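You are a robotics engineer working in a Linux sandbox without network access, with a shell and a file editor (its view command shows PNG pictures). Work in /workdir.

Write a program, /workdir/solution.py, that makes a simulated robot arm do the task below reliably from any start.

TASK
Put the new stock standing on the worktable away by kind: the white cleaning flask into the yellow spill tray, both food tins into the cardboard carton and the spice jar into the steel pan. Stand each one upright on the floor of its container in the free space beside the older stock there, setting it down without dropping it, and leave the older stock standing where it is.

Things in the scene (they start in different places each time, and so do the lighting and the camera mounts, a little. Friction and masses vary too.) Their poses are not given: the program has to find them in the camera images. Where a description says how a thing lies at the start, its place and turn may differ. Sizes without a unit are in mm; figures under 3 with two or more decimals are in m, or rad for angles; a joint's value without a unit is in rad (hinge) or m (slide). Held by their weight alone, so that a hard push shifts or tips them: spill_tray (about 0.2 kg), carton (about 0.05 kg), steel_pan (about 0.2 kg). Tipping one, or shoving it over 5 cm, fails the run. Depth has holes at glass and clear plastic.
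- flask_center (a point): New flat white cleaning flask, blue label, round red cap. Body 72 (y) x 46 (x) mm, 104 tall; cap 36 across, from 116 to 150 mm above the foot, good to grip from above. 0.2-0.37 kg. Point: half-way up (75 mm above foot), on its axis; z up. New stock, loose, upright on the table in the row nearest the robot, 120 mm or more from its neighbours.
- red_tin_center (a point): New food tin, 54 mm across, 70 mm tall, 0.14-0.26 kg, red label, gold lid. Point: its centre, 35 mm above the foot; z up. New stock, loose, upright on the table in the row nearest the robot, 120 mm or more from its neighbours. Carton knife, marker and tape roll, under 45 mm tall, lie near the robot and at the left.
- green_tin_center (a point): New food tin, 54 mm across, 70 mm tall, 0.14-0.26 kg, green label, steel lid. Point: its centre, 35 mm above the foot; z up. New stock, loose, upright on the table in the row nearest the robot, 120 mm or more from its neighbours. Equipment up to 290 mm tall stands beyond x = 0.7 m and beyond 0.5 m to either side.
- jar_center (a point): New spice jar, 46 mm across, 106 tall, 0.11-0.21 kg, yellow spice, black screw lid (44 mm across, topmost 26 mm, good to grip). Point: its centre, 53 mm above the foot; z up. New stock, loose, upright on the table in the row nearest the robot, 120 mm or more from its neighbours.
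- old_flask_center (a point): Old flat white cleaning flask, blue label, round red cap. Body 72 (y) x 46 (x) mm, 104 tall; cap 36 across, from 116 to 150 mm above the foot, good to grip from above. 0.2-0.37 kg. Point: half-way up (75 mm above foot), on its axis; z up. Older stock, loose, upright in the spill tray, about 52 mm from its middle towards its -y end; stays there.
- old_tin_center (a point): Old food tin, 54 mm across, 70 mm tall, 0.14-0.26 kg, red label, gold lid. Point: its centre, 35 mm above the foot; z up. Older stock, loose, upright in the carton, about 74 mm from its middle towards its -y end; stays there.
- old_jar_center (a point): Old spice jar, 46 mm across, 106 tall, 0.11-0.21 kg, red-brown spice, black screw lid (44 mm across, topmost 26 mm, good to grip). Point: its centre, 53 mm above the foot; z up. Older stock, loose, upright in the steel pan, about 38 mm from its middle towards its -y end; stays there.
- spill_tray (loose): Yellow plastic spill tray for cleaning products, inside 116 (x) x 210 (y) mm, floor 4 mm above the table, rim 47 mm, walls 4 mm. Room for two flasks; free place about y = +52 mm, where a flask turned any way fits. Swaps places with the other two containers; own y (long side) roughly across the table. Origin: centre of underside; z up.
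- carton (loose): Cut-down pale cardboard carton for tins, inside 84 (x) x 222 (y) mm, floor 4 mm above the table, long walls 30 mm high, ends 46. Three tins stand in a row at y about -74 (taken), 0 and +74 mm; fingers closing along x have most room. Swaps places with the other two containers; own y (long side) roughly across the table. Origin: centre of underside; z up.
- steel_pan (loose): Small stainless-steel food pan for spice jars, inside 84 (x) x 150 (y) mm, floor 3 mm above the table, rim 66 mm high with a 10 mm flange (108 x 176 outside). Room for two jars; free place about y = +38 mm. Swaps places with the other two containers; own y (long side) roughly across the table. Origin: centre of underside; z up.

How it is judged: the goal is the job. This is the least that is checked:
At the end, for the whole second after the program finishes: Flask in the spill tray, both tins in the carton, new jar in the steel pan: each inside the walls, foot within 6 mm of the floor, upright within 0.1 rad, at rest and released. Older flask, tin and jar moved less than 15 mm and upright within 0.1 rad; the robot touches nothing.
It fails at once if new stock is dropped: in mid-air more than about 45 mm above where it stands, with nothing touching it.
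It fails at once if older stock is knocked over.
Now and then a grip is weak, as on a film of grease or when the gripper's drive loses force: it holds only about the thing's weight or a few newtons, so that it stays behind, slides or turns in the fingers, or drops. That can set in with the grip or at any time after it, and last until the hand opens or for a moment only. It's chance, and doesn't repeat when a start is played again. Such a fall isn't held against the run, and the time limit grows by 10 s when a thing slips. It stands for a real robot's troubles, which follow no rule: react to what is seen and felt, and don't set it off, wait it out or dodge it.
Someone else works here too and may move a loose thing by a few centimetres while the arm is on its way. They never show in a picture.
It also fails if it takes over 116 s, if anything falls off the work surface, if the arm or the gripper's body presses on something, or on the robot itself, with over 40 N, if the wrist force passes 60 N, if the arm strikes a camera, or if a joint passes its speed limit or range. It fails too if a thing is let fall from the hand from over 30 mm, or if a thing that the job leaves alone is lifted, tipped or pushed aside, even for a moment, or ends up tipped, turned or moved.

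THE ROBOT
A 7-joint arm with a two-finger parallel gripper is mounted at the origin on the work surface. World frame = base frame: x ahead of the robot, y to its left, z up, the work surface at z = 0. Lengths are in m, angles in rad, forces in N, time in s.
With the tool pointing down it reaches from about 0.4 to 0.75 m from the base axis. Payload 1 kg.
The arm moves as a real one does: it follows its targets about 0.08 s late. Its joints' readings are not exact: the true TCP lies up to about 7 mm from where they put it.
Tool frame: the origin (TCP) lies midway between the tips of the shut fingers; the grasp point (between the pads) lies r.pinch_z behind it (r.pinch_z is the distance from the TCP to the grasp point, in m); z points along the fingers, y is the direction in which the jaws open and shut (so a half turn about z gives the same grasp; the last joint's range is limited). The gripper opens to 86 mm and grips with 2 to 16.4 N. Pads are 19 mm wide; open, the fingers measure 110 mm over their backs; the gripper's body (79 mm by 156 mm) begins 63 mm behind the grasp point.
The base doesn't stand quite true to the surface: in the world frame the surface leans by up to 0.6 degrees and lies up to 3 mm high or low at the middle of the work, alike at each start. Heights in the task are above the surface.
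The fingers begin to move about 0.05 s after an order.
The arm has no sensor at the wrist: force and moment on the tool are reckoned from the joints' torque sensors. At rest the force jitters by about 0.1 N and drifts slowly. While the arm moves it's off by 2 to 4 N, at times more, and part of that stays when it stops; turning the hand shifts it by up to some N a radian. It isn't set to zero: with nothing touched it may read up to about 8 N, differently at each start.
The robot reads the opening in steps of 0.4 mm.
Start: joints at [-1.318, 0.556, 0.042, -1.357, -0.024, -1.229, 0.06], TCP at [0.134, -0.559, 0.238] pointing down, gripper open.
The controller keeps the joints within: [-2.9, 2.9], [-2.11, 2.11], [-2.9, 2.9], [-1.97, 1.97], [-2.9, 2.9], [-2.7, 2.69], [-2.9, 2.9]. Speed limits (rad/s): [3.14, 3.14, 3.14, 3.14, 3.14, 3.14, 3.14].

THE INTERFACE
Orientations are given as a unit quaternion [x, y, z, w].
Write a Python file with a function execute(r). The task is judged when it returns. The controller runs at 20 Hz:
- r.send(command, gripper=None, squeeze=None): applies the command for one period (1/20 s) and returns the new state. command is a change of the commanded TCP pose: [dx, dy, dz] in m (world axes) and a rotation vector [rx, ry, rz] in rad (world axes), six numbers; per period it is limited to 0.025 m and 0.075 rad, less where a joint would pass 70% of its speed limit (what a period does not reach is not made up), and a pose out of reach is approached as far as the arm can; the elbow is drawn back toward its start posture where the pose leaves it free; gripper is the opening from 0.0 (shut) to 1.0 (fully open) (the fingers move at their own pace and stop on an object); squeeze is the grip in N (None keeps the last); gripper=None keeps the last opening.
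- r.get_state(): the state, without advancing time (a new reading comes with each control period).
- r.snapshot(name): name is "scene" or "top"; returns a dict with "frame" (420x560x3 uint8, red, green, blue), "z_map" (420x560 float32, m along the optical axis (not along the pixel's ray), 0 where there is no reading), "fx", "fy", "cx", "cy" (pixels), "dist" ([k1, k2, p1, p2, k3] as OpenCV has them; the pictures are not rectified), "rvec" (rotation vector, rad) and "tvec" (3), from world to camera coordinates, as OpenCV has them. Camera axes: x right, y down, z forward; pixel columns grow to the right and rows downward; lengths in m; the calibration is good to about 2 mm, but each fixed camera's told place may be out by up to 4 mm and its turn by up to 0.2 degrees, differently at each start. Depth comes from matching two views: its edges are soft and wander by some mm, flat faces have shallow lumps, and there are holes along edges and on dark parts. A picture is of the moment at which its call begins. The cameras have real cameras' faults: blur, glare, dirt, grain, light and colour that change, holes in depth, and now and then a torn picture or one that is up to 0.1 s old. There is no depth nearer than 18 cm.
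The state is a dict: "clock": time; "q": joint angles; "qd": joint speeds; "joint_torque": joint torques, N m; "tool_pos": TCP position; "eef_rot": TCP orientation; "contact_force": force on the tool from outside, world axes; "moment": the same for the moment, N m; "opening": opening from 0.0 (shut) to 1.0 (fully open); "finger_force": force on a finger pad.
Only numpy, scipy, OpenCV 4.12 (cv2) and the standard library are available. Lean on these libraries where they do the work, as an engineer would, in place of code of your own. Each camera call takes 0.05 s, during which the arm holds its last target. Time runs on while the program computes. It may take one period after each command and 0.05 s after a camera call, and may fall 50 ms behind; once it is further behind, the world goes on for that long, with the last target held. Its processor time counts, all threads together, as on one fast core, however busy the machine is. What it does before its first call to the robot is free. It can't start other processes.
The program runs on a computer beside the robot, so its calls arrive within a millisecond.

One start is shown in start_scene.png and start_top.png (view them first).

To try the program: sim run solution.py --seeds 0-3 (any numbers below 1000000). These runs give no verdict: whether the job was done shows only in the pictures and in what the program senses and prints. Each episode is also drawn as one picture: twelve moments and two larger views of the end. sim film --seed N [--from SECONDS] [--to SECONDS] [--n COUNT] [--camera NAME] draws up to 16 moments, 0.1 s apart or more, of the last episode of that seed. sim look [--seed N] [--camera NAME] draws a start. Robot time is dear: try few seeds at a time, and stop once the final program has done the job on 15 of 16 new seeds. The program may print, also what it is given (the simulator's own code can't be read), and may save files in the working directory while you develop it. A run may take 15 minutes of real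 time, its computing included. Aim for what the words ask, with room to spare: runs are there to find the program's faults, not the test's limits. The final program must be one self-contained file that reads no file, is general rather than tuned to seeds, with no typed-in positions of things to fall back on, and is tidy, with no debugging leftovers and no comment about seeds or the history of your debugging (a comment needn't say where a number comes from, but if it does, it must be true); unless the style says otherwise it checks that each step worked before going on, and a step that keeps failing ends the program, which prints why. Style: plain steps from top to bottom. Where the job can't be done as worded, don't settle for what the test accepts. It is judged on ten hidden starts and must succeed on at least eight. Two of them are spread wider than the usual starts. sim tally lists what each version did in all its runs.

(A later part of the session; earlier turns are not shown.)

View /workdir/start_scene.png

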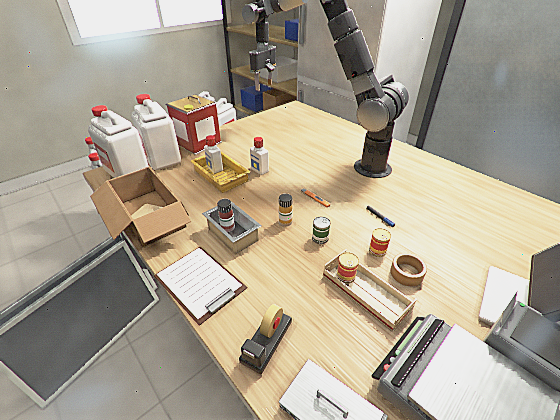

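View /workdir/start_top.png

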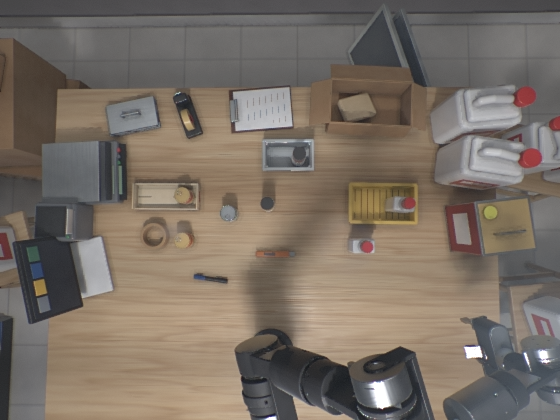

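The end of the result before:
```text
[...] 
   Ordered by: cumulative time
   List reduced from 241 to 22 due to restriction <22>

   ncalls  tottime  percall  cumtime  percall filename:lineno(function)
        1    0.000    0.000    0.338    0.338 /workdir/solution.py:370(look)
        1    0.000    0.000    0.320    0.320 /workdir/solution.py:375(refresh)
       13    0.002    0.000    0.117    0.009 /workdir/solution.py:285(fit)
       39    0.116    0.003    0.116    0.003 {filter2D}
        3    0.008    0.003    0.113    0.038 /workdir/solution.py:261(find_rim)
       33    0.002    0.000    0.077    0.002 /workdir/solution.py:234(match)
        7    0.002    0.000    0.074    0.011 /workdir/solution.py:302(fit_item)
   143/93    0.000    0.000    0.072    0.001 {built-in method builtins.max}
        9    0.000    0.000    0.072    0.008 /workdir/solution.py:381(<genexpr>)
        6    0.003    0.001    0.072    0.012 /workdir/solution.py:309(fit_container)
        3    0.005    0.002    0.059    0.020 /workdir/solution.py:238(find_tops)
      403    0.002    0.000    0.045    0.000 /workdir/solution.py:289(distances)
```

```bash
cd /workdir; mkdir -p rec; cat > mkdev.sh <<'E'
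cat solution.py > dev.py
cat >> dev.py <<'F'

_execute = execute
class _Rec:
    def __init__(s, r): s.r=r; s.pinch_z=r.pinch_z; s.log=[]; s.shots=[]
    def get_state(s): return s.r.get_state()
    def send(s, c, **k):
        st=s.r.send(c, **k); s.log.append((np.array(c),k,st)); return st
    def snapshot(s, n):
        st=s.r.get_state(); x=s.r.snapshot(n); s.shots.append((n,st,x if len(s.shots)%3==0 else {k:v for k,v in x.items() if k!='frame'})); return x
def execute(r):
    import pickle, os
    rec=_Rec(r)
    try: _execute(rec)
    finally:
        tag='%04d'%(int(abs(rec.shots[0][2]['tvec'].sum())*1e6)%10000); d=f'/workdir/rec/{tag}'; os.makedirs(d,exist_ok=True); print('rec',tag,'end',round(r.get_state()['clock'],1))
        for f in os.listdir(d): os.remove(f'{d}/{f}')
        pickle.dump(rec.log,open(f'{d}/log.pkl','wb'))
        for i in range(0,len(rec.shots),30): pickle.dump(rec.shots[i:i+30],open(f'{d}/s{i//30:02d}.pkl','wb'))
F
E
sh mkdev.sh; df -h . | tail -1; time sim run dev.py --seeds 0,3
```

```text
/dev/vda        252G  2.4G   79G   3% /
seed 0: ran (67.08 s, 2.58 s of it while the program computed)
  peaks (forces smoothed over 0.04 s; joint_speed as a share of its limit): {'wrist_N': 8.12, 'joint_speed': 0.37}
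  printed:
      7.2 s  load 736 [ 0.1  3.2  0.  13. ] slid 4.3 err [ 8.3 -0.2 -3.1  0. ] gap 35.9 35.9
     10.7 s  load 682 [  1.9   1.3   0.  -13.5] slid 2.9 err [ 7.2 -1.5 -5.4  0. ] gap 35.9 35.9
     13.9 s  down -3.4
     15.6 s  placed True [10.2 55.2  1.3] wanted [-0.  46.4  4. ]
     20.9 s  load 457 [2.6 0.1 0.  0. ] slid 0.8 err [ 8.  -0.  -4.4  0. ] gap 43.8 43.8
     24.2 s  load 958 [2.  1.9 0.  0. ] slid -105.2 err [10.1  0.1 -4.1  0. ] gap 43.8 43.8
     31.7 s  down -1.2
     33.3 s  placed True [ 0.7 33.7  2.7] wanted [ 0.  31.8  3. ]
     38.3 s  load 344 [-0.5 -0.3  0.   0. ] slid -3.7 err [ 9.5  1.  -4.3  0. ] gap 53.8 53.8
     41.0 s  load 297 [ 1.2 -2.1  0.   0. ] slid -73.6 err [ 8.5 -1.2 -3.9  0. ] gap 53.8 53.8
     46.0 s  down 7.2
     47.6 s  placed True [-0.9 66.5  1.1] wanted [-0.  66.3  4. ]
     52.7 s  load 218 [-2.1 -0.3  0.   0. ] slid -2.9 err [ 6.8 -1.5 -2.3  0. ] gap 53.8 53.8
     55.6 s  load 327 [ 0.5 -0.8  0.   0. ] slid -75.5 err [ 8.2 -2.6 -3.7  0. ] gap 53.8 53.8
     61.1 s  down -0.9
     62.8 s  placed True [-0.6 -5.3  1.4] wanted [ 0. -5.  4.]
     65.7 s  all new stock is put away
    rec 6592 end 65.7
seed 3: ran (67.95 s, 3.05 s of it while the program computed)
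  peaks (forces smoothed over 0.04 s; joint_speed as a share of its limit): {'wrist_N': 7.26, 'joint_speed': 0.39}; upsets: ['flask was moved 25 mm at 2.9 s']
  printed:
      4.7 s  the flask has been moved
      6.2 s  the flask has been moved
     10.5 s  load 1000 [ 1.8  0.4  0.  -3.6] slid 2.1 err [ 6.3 -2.6 -3.7  0. ] gap 35.9 35.9
     13.5 s  load 1095 [  0.6   1.    0.  -11.2] slid 6.4 err [ 6.4 -4.9 -3.3  0. ] gap 35.9 35.9
     16.7 s  down -1.0
     18.3 s  placed True [ 0.1 46.   2.7] wanted [ 0.  46.5  4. ]
     23.8 s  load 222 [ 1.6 -0.4  0.   0. ] slid 2.8 err [ 4.  -5.  -1.1  0. ] gap 43.8 43.8
     28.4 s  load 907 [2.8 3.4 0.  0. ] slid -25.9 err [ 6.5 -2.5 -4.2  0. ] gap 43.8 43.8
     32.5 s  down -0.5
     34.1 s  placed True [ 0.9 30.2  2.9] wanted [-0.  29.5  3. ]
     39.3 s  load 336 [ 3.8 -0.1  0.   0. ] slid -2.5 err [ 5.3 -3.5 -2.9  0. ] gap 53.8 53.8
     42.5 s  load 242 [2.5 0.4 0.  0. ] slid -73.2 err [ 2.9 -5.1 -2.3  0. ] gap 53.8 53.8
     48.2 s  down -2.8
     49.9 s  placed True [-0.5 66.5  2. ] wanted [-0.  66.8  4. ]
     54.9 s  load 287 [ 1.2 -1.2  0.   0. ] slid -4.1 err [ 5.3 -4.  -2.8  0. ] gap 53.8 53.8
     58.0 s  load 283 [ 1.  -2.3  0.   0. ] slid -27.0 err [ 4.  -5.7 -1.8  0. ] gap 53.8 53.8
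     61.7 s  down -0.6
     63.3 s  placed True [ 3.7 -7.   2.4] wanted [-0.  -2.3  4. ]
     66.5 s  all new stock is put away
    rec 8247 end 66.5
seed 0 drawn, picture: /workdir/pics/film_28_0.png
seed 3 drawn, picture: /workdir/pics/film_28_3.png
2 run

real	2m51.470s
user	0m0.049s
sys	0m0.007s
```

View /workdir/pics/film_28_0.png

```bash
cd /workdir; cat > lg.py <<'E'
import pickle,sys,numpy as np
np.set_printoptions(precision=1,suppress=True,linewidth=200)
log=pickle.load(open(f'rec/{sys.argv[1]}/log.pkl','rb'))
for a in sys.argv[2:]:
  t0,t1,st=map(float,a.split(','))
  for c,k,s in [x for x in log if t0<=x[2]['clock']<=t1][::int(st)]:
    print(f"{s['clock']:.2f}",c[:3]*1000,s['tool_pos']*1000,s['contact_force'],f"gap {s['opening']*86:.1f} ff {s['finger_force']:.1f}",k or '')
  print()
E
python3 lg.py 6592 3,7,2 10.7,15,2 42,46.5,2
```

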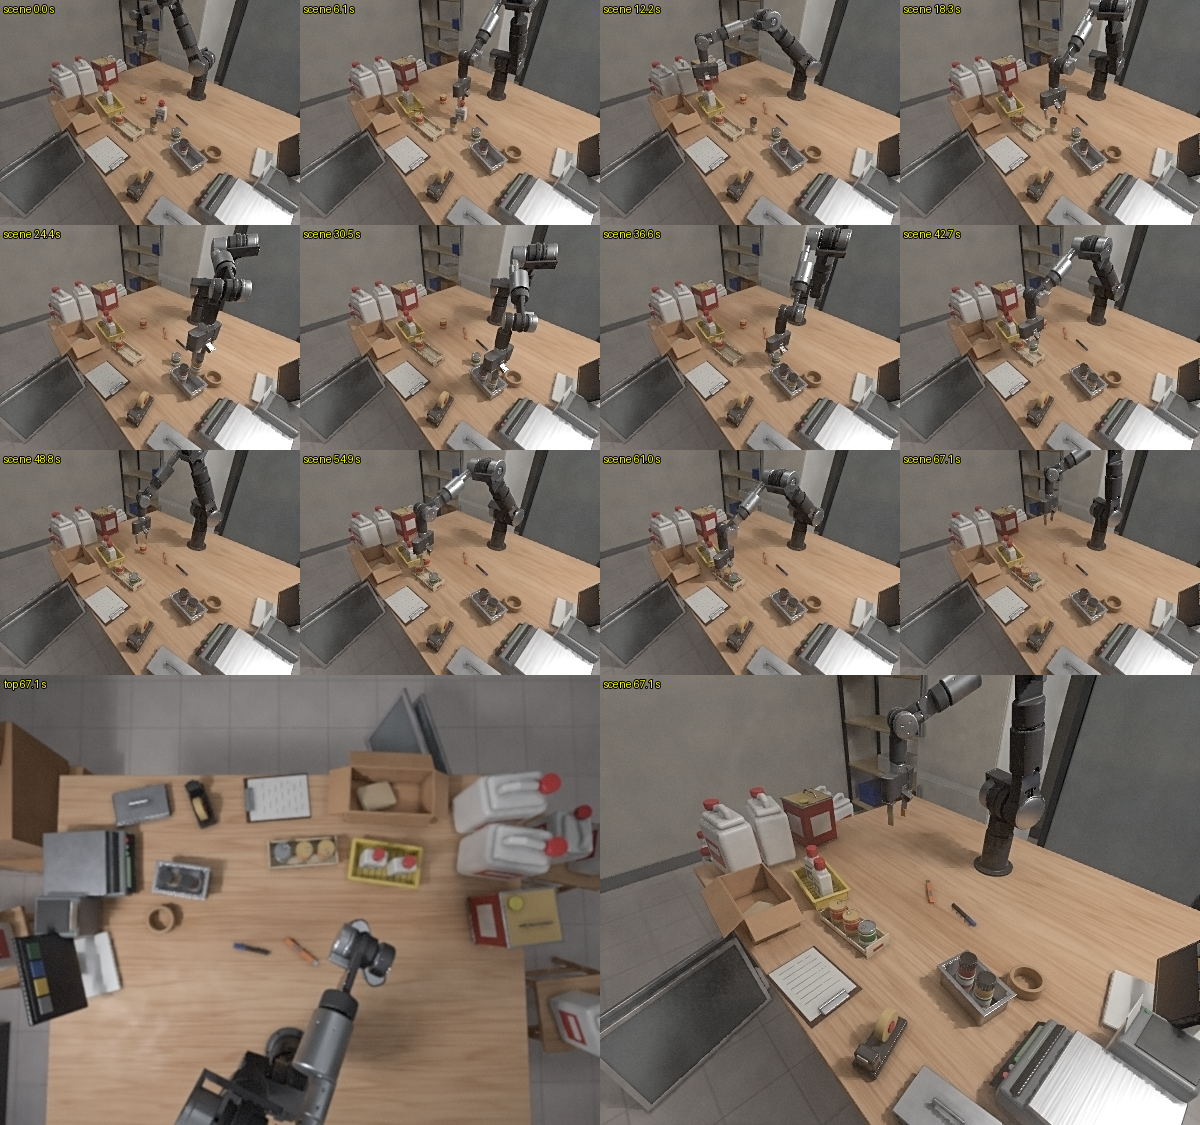

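```text
3.00 [ 3.   9.7 -0.8] [429.3  -7.6 193.3] [ 1.5  1.5 -2.3] gap 86.1 ff 0.0 
3.10 [ 1.2  4.6 -0.4] [434.8  11.2 191.6] [ 1.4  1.7 -1.7] gap 86.1 ff 0.0 
3.20 [ 0.2  0.7 -0.1] [437.5  19.7 191. ] [ 0.4  0.6 -1.5] gap 86.1 ff 0.0 
3.30 [-0.  -0.  -1.7] [439.5  22.3 190.7] [ 0.5  0.9 -0.8] gap 86.1 ff 0.0 
3.40 [-0.  -0.  -1.7] [440.5  22.2 187.6] [-0.6  1.1 -0.8] gap 86.1 ff 0.0 
3.50 [0. 0. 0.] [441.8  20.9 184.5] [-0.7  1.8 -0.8] gap 86.1 ff 0.0 
3.60 [0. 0. 0.] [441.6  21.2 183.9] [-0.7  2.  -1. ] gap 86.1 ff 0.0 
3.70 [0. 0. 0.] [440.9  21.2 183.6] [-0.4  1.9 -1.4] gap 86.1 ff 0.0 
3.80 [0. 0. 0.] [440.2  21.3 183.2] [-0.2  1.4 -1.5] gap 86.1 ff 0.0 
4.33 [-0.2  0.1 -0.5] [441.1  21.9 183.5] [-0.6  1.1 -1.6] gap 86.1 ff 0.0 
4.42 [-1.1  0.4 -3.1] [441.4  21.6 182.5] [-0.2  0.4 -2. ] gap 86.1 ff 0.0 
4.53 [-1.4  0.5 -4.1] [443.7  23.9 178.5] [1.6 1.2 0.9] gap 86.1 ff 0.0 
4.62 [-0.5  0.2 -1.5] [436.9  23.  168.7] [-0.6  0.7 -1.6] gap 86.1 ff 0.0 
4.72 [0. 0. 0.] [435.3  23.3 165.3] [ 0.2  1.6 -1.3] gap 86.1 ff 0.0 
4.83 [0. 0. 0.] [435.4  23.4 165.5] [ 0.2  1.2 -1.3] gap 86.1 ff 0.0 
4.92 [ 0.   0.  -1.3] [435.1  23.4 165.3] [ 0.2  1.2 -1.4] gap 86.1 ff 0.0 
5.03 [ 0.   0.  -3.6] [436.3  23.6 162.7] [-0.   1.1 -0.7] gap 86.1 ff 0.0 
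5.12 [ 0.  0. -4.] [435.4  23.7 154.9] [ 0.2  0.7 -1.2] gap 86.1 ff 0.0 
5.22 [ 0.  0. -4.] [434.8  23.7 146.2] [0.4 0.8 0.1] gap 86.1 ff 0.0 
5.33 [ 0.  0. -4.] [434.9  23.7 138.2] [ 0.7  1.7 -2.6] gap 86.1 ff 0.0 
5.42 [ 0.   0.  -3.2] [434.8  23.7 130.3] [ 0.6  0.3 -0.9] gap 86.1 ff 0.0 
5.53 [ 0.  0. -1.] [434.3  23.7 124. ] [ 1.   0.2 -1.6] gap 86.1 ff 0.0 
5.62 [0. 0. 0.] [434.4  23.7 122.2] [ 0.5  1.1 -1.6] gap 86.1 ff 0.0 
5.72 [0. 0. 0.] [434.5  23.7 122.5] [ 1.   0.5 -1.1] gap 86.1 ff 0.0 {'gripper': 0.0, 'squeeze': 16.4}
5.83 [0. 0. 0.] [434.3  23.6 122.5] [ 0.6  1.  -1.5] gap 74.7 ff 0.0 {'gripper': 0.0, 'squeeze': 16.4}
5.92 [0. 0. 0.] [434.1  23.6 122.5] [ 0.9  0.8 -1.6] gap 57.1 ff 0.0 
6.03 [0. 0. 0.] [434.   23.5 122.7] [ 0.9  1.2 -0.8] gap 39.1 ff 0.4 
6.12 [0. 0. 0.] [433.8  23.5 122.6] [ 0.7  1.4 -1.8] gap 35.9 ff 16.3 
6.22 [0. 0. 0.] [433.8  23.5 122.6] [0.5 1.4 0.1] gap 35.9 ff 16.3 
6.33 [0. 0. 2.] [433.7  23.5 122.6] [ 1.   1.4 -1.4] gap 35.9 ff 16.3 
6.42 [0.  0.  4.9] [431.2  23.6 123.6] [ 0.3  1.2 -4.8] gap 35.9 ff 16.3 
6.53 [0.  0.  2.8] [431.7  23.7 133.3] [ 0.2  0.5 -4.1] gap 35.9 ff 16.3 
6.62 [0.  0.  0.3] [435.6  24.3 141.7] [ 0.6  1.5 -2.3] gap 35.9 ff 16.3 
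6.72 [0. 0. 0.] [434.   24.1 142.3] [ 0.6  2.2 -4. ] gap 35.9 ff 16.3 
6.83 [0. 0. 0.] [434.5  24.  142.6] [ 0.5  2.2 -3.8] gap 35.9 ff 16.3 

10.74 [ 0.5 -0.1  0.1] [ 624.1 -276.2  262.7] [ 4.7 -0.8 -3.1] gap 35.9 ff 16.3 
10.84 [ 1.7 -0.2  0.3] [ 624.6 -275.8  262.4] [ 4.9 -0.7 -2.7] gap 35.9 ff 16.3 
10.94 [ 0.6 -0.1  0.1] [ 626.4 -275.4  265. ] [ 4.  -0.3 -4.4] gap 35.9 ff 16.3 
11.04 [0. 0. 0.] [ 629.  -276.5  267.3] [ 4.9 -0.9 -3.7] gap 35.9 ff 16.3 
11.14 [ 0.   0.  -0.2] [ 628.7 -276.5  265.3] [ 3.6 -1.4 -4.4] gap 35.9 ff 16.3 
11.24 [ 0.   0.  -1.4] [ 629.  -276.7  265. ] [ 3.4 -1.2 -4.7] gap 35.9 ff 16.3 
11.34 [ 0.   0.  -2.9] [ 630.3 -277.4  262.7] [ 3.4 -0.7 -3.8] gap 35.9 ff 16.3 
11.44 [ 0.   0.  -4.3] [ 629.5 -276.9  255. ] [ 4.2 -0.9 -3.6] gap 35.9 ff 16.3 
11.54 [ 0.  0. -5.] [ 629.2 -276.5  245.1] [ 5.  -0.2 -2.8] gap 35.9 ff 16.3 
11.64 [ 0.  0. -5.] [ 629.  -276.4  234.5] [ 3.6 -0.7 -2.4] gap 35.9 ff 16.3 
11.74 [ 0.  0. -5.] [ 628.9 -276.3  224.2] [ 4.9 -1.7 -3.2] gap 35.9 ff 16.3 
11.84 [ 0.  0. -5.] [ 628.9 -276.3  214.4] [ 4.8 -1.5 -3.7] gap 35.9 ff 16.3 
11.94 [ 0.  0. -5.] [ 628.9 -276.4  204.4] [ 5.4 -0.4 -3.2] gap 35.9 ff 16.3 
12.04 [ 0.  0. -5.] [ 628.8 -276.5  194.4] [ 4.2 -1.1 -3.7] gap 35.9 ff 16.3 
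12.14 [ 0.  0. -5.] [ 628.8 -276.7  184.4] [ 4.8 -1.1 -3.3] gap 35.9 ff 16.3 
12.24 [ 0.  0. -5.] [ 628.7 -276.8  174.5] [ 4.  -0.3 -2.5] gap 35.9 ff 16.3 
12.34 [ 0.   0.  -4.8] [ 628.9 -276.6  164.4] [ 3.9 -0.1 -2.1] gap 35.9 ff 16.3 
12.44 [ 0.   0.  -3.7] [ 628.8 -276.1  154.7] [ 4.8  0.1 -3.9] gap 35.9 ff 16.3 
12.54 [ 0.   0.  -2.3] [ 628.5 -276.2  147.2] [ 5.1 -0.7 -3.5] gap 35.9 ff 16.3 
12.64 [ 0.   0.  -0.9] [ 628.6 -276.4  143.1] [ 4.8 -0.3 -3.3] gap 35.9 ff 16.3 
12.74 [ 0.   0.  -0.1] [ 628.8 -276.5  141.8] [ 5.  -0.3 -3.2] gap 35.9 ff 16.3 
12.84 [0. 0. 0.] [ 629.1 -276.6  141.8] [ 5.4 -0.3 -3. ] gap 35.9 ff 16.3 
12.94 [ 0.   0.  -0.1] [ 628.8 -276.5  141.3] [ 5.1 -0.8 -3.1] gap 35.9 ff 16.3 
13.04 [ 0.   0.  -0.7] [ 628.8 -276.5  140.9] [ 5.4 -0.9 -2.8] gap 35.9 ff 16.3 
13.14 [ 0.  0. -1.] [ 628.9 -276.5  140.1] [ 5.3 -1.  -2.8] gap 35.9 ff 16.3 
13.24 [ 0.  0. -1.] [ 629.  -276.6  138.9] [ 4.8 -1.2 -3.1] gap 35.9 ff 16.3 
13.34 [ 0.  0. -1.] [ 629.3 -276.7  137.4] [ 3.6 -1.3 -2.6] gap 35.9 ff 16.3 
13.44 [ 0.  0. -1.] [ 628.8 -276.4  134.5] [ 2.7  0.  -3.2] gap 35.9 ff 16.3 
13.54 [ 0.  0. -1.] [ 628.8 -276.4  132.2] [ 3.3  0.1 -2.9] gap 35.9 ff 16.3 
13.64 [ 0.  0. -1.] [ 628.9 -276.5  130.3] [ 3.9 -1.8 -3.5] gap 35.9 ff 16.3 
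13.74 [ 0.   0.  -0.9] [ 628.8 -276.5  128.2] [ 5.  -1.3 -3.4] gap 35.9 ff 16.3 
13.84 [ 0.   0.  -0.3] [ 628.7 -276.4  126.4] [ 4.6 -1.  -3.3] gap 35.9 ff 16.3 
13.94 [ 0.  0. -0.] [ 628.8 -276.5  125.9] [ 3.7 -0.2 -2.8] gap 35.9 ff 16.3 
14.04 [0. 0. 0.] [ 629.1 -276.8  126.1] [ 3.8  0.1 -0.8] gap 39.8 ff 0.0 {'gripper': 0.6744186046511628, 'squeeze': 16.4}
14.14 [0. 0. 0.] [ 629.3 -277.   126.4] [ 3.9  0.  -1. ] gap 53.8 ff 0.0 
14.24 [0. 0. 0.] [ 628.8 -276.6  125.7] [ 3.5 -0.2 -0.5] gap 57.4 ff 0.0 
14.34 [0. 0. 0.] [ 628.9 -276.6  125.7] [ 3.5 -0.6 -0.7] gap 57.8 ff 0.0 
14.44 [0.  0.  1.1] [ 628.7 -276.5  125.3] [ 3.9 -0.9 -0.8] gap 58.1 ff 0.0 
14.54 [0.  0.  6.7] [ 628.  -276.1  125.4] [ 4.1 -1.5 -1.3] gap 58.1 ff 0.0 
14.64 [ 0.  0. 10.] [ 623.7 -273.6  133.1] [ 4.1 -1.1 -4.9] gap 58.1 ff 0.0 
14.74 [ 0.  0. 10.] [ 626.5 -275.5  157. ] [ 4.9 -1.4 -1.2] gap 58.1 ff 0.0 
14.84 [0.  0.  7.8] [ 626.9 -275.8  177.5] [ 4.  -0.9 -1.3] gap 58.1 ff 0.0 
14.94 [0.  0.  2.2] [ 627.7 -276.2  193. ] [ 4.6 -0.5 -1. ] gap 58.1 ff 0.0 

42.00 [ 0.  0. -1.] [652.5  22.8 126. ] [ 2.2  0.9 -2.8] gap 53.8 ff 16.4 
42.10 [ 0.  0. -1.] [652.2  23.1 123.6] [ 2.8  0.6 -4.2] gap 53.8 ff 16.4 
42.20 [ 0.  0. -1.] [651.7  23.1 120.9] [ 2.3  1.1 -4.5] gap 53.8 ff 16.4 
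42.30 [ 0.  0. -1.] [651.8  22.9 119.1] [ 2.  0. -4.] gap 53.8 ff 16.4 
42.40 [ 0.  0. -1.] [651.8  22.9 117.1] [ 1.9  0.4 -3.5] gap 53.8 ff 16.4 
42.50 [ 0.  0. -1.] [651.8  22.9 115. ] [ 2.1  0.2 -2.9] gap 53.8 ff 16.4 
42.60 [ 0.  0. -1.] [651.7  22.9 113. ] [ 2.  -0.  -2.9] gap 53.8 ff 16.4 
42.70 [ 0.  0. -1.] [651.8  22.9 111. ] [ 3.   0.5 -3.5] gap 53.8 ff 16.4 
42.80 [ 0.  0. -1.] [651.8  22.9 109. ] [ 2.4  1.5 -3. ] gap 53.8 ff 16.4 
42.90 [ 0.  0. -1.] [651.7  22.9 107. ] [ 2.5  1.4 -3. ] gap 53.8 ff 16.4 
43.00 [ 0.  0. -1.] [651.8  22.9 105. ] [ 1.9  1.  -2.9] gap 53.8 ff 16.4 
43.10 [ 0.  0. -1.] [651.7  22.9 103. ] [ 1.8  0.3 -2.8] gap 53.8 ff 16.4 
43.20 [ 0.  0. -1.] [651.7  22.9 101. ] [ 1.9  1.3 -3.3] gap 53.8 ff 16.4 
43.30 [ 0.  0. -1.] [651.7  22.9  99. ] [ 2.3  1.5 -2.6] gap 53.8 ff 16.4 
43.40 [ 0.  0. -1.] [651.7  22.9  97. ] [ 2.1  1.5 -3.3] gap 53.8 ff 16.4 
43.50 [ 0.  0. -1.] [651.7  22.9  95. ] [ 1.8  1.8 -3.3] gap 53.8 ff 16.4 
43.60 [ 0.  0. -1.] [651.7  22.9  93. ] [ 1.1  1.2 -3.3] gap 53.8 ff 16.4 
43.70 [ 0.  0. -1.] [651.7  22.9  91. ] [ 1.   1.5 -3. ] gap 53.8 ff 16.4 
43.80 [ 0.  0. -1.] [651.7  22.9  89. ] [ 1.3  1.3 -3.2] gap 53.8 ff 16.4 
43.90 [ 0.  0. -1.] [651.7  22.9  87. ] [ 1.6  0.8 -3.5] gap 53.8 ff 16.4 
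44.00 [ 0.  0. -1.] [651.8  22.9  85. ] [ 2.  -0.1 -3.1] gap 53.8 ff 16.4 
44.10 [ 0.  0. -1.] [651.7  22.9  83. ] [ 1.9 -0.4 -3.5] gap 53.8 ff 16.4 
44.20 [ 0.  0. -1.] [651.7  22.9  81. ] [ 2.   0.7 -3.7] gap 53.8 ff 16.4 
44.30 [ 0.  0. -1.] [651.7  23.   79. ] [ 1.4  0.7 -3.9] gap 53.8 ff 16.4 
44.40 [ 0.  0. -1.] [651.7  22.9  77. ] [ 1.1  0.4 -3.7] gap 53.8 ff 16.4 
44.50 [ 0.  0. -1.] [651.7  23.   75. ] [ 1.7  0.7 -4. ] gap 53.8 ff 16.4 
44.60 [ 0.  0. -1.] [651.7  23.   73. ] [ 1.3  0.6 -3. ] gap 53.8 ff 16.4 
44.70 [ 0.  0. -1.] [651.7  23.   71. ] [ 0.8  1.4 -3.1] gap 53.8 ff 16.4 
44.80 [ 0.  0. -1.] [651.7  23.   69. ] [ 1.1  0.6 -3.2] gap 53.8 ff 16.4 
44.90 [ 0.  0. -1.] [651.7  23.   67. ] [ 1.9  0.7 -3.1] gap 53.8 ff 16.4 
45.00 [ 0.  0. -1.] [651.7  23.   65. ] [ 2.2  0.4 -3.6] gap 53.8 ff 16.4 
45.10 [ 0.  0. -1.] [651.7  23.   63. ] [ 2.   0.  -4.2] gap 53.8 ff 16.4 
45.20 [ 0.  0. -1.] [651.7  23.   61. ] [ 2.1 -0.  -4. ] gap 53.8 ff 16.4 
45.30 [ 0.  0. -1.] [651.7  23.1  59. ] [ 1.6  0.4 -4. ] gap 53.8 ff 16.4 
45.40 [ 0.  0. -1.] [651.7  23.1  57. ] [ 1.2  0.2 -3. ] gap 53.8 ff 16.4 
45.50 [ 0.  0. -1.] [651.7  23.1  55. ] [ 1.2  0.1 -3.6] gap 53.8 ff 16.4 
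45.60 [ 0.  0. -1.] [651.7  23.1  53. ] [ 1.6  0.4 -3.6] gap 53.8 ff 16.4 
45.70 [ 0.  0. -1.] [651.7  23.1  51. ] [ 1.7  0.7 -3. ] gap 53.8 ff 16.4 
45.80 [ 0.  0. -1.] [651.7  23.1  49.3] [ 0.4  0.6 -0.9] gap 53.8 ff 16.4 
45.90 [ 0.  0. -1.] [652.4  23.   49.3] [-0.   2.1  5.1] gap 53.8 ff 16.4 
46.00 [0. 0. 0.] [652.8  22.8  49.3] [-0.1  2.3  5.6] gap 53.8 ff 16.4 {'gripper': 0.8837209302325582, 'squeeze': 16.4}
46.10 [0. 0. 0.] [651.4  22.8  46.9] [ 0.7  0.8 -0.6] gap 65.3 ff 0.0 {'gripper': 0.8837209302325582, 'squeeze': 16.4}
46.20 [0. 0. 0.] [652.4  22.8  47.9] [ 2.1  0.2 -0.1] gap 74.7 ff 0.0 
46.30 [0. 0. 0.] [651.4  22.9  46.9] [ 1.6  1.  -1.6] gap 75.7 ff 0.0 
46.40 [0. 0. 0.] [652.   22.7  47.8] [ 1.4  0.5 -0.6] gap 76.1 ff 0.0 
46.50 [0.  0.  3.3] [650.4  22.8  47.1] [ 0.9  0.3 -2.1] gap 76.1 ff 0.0
```

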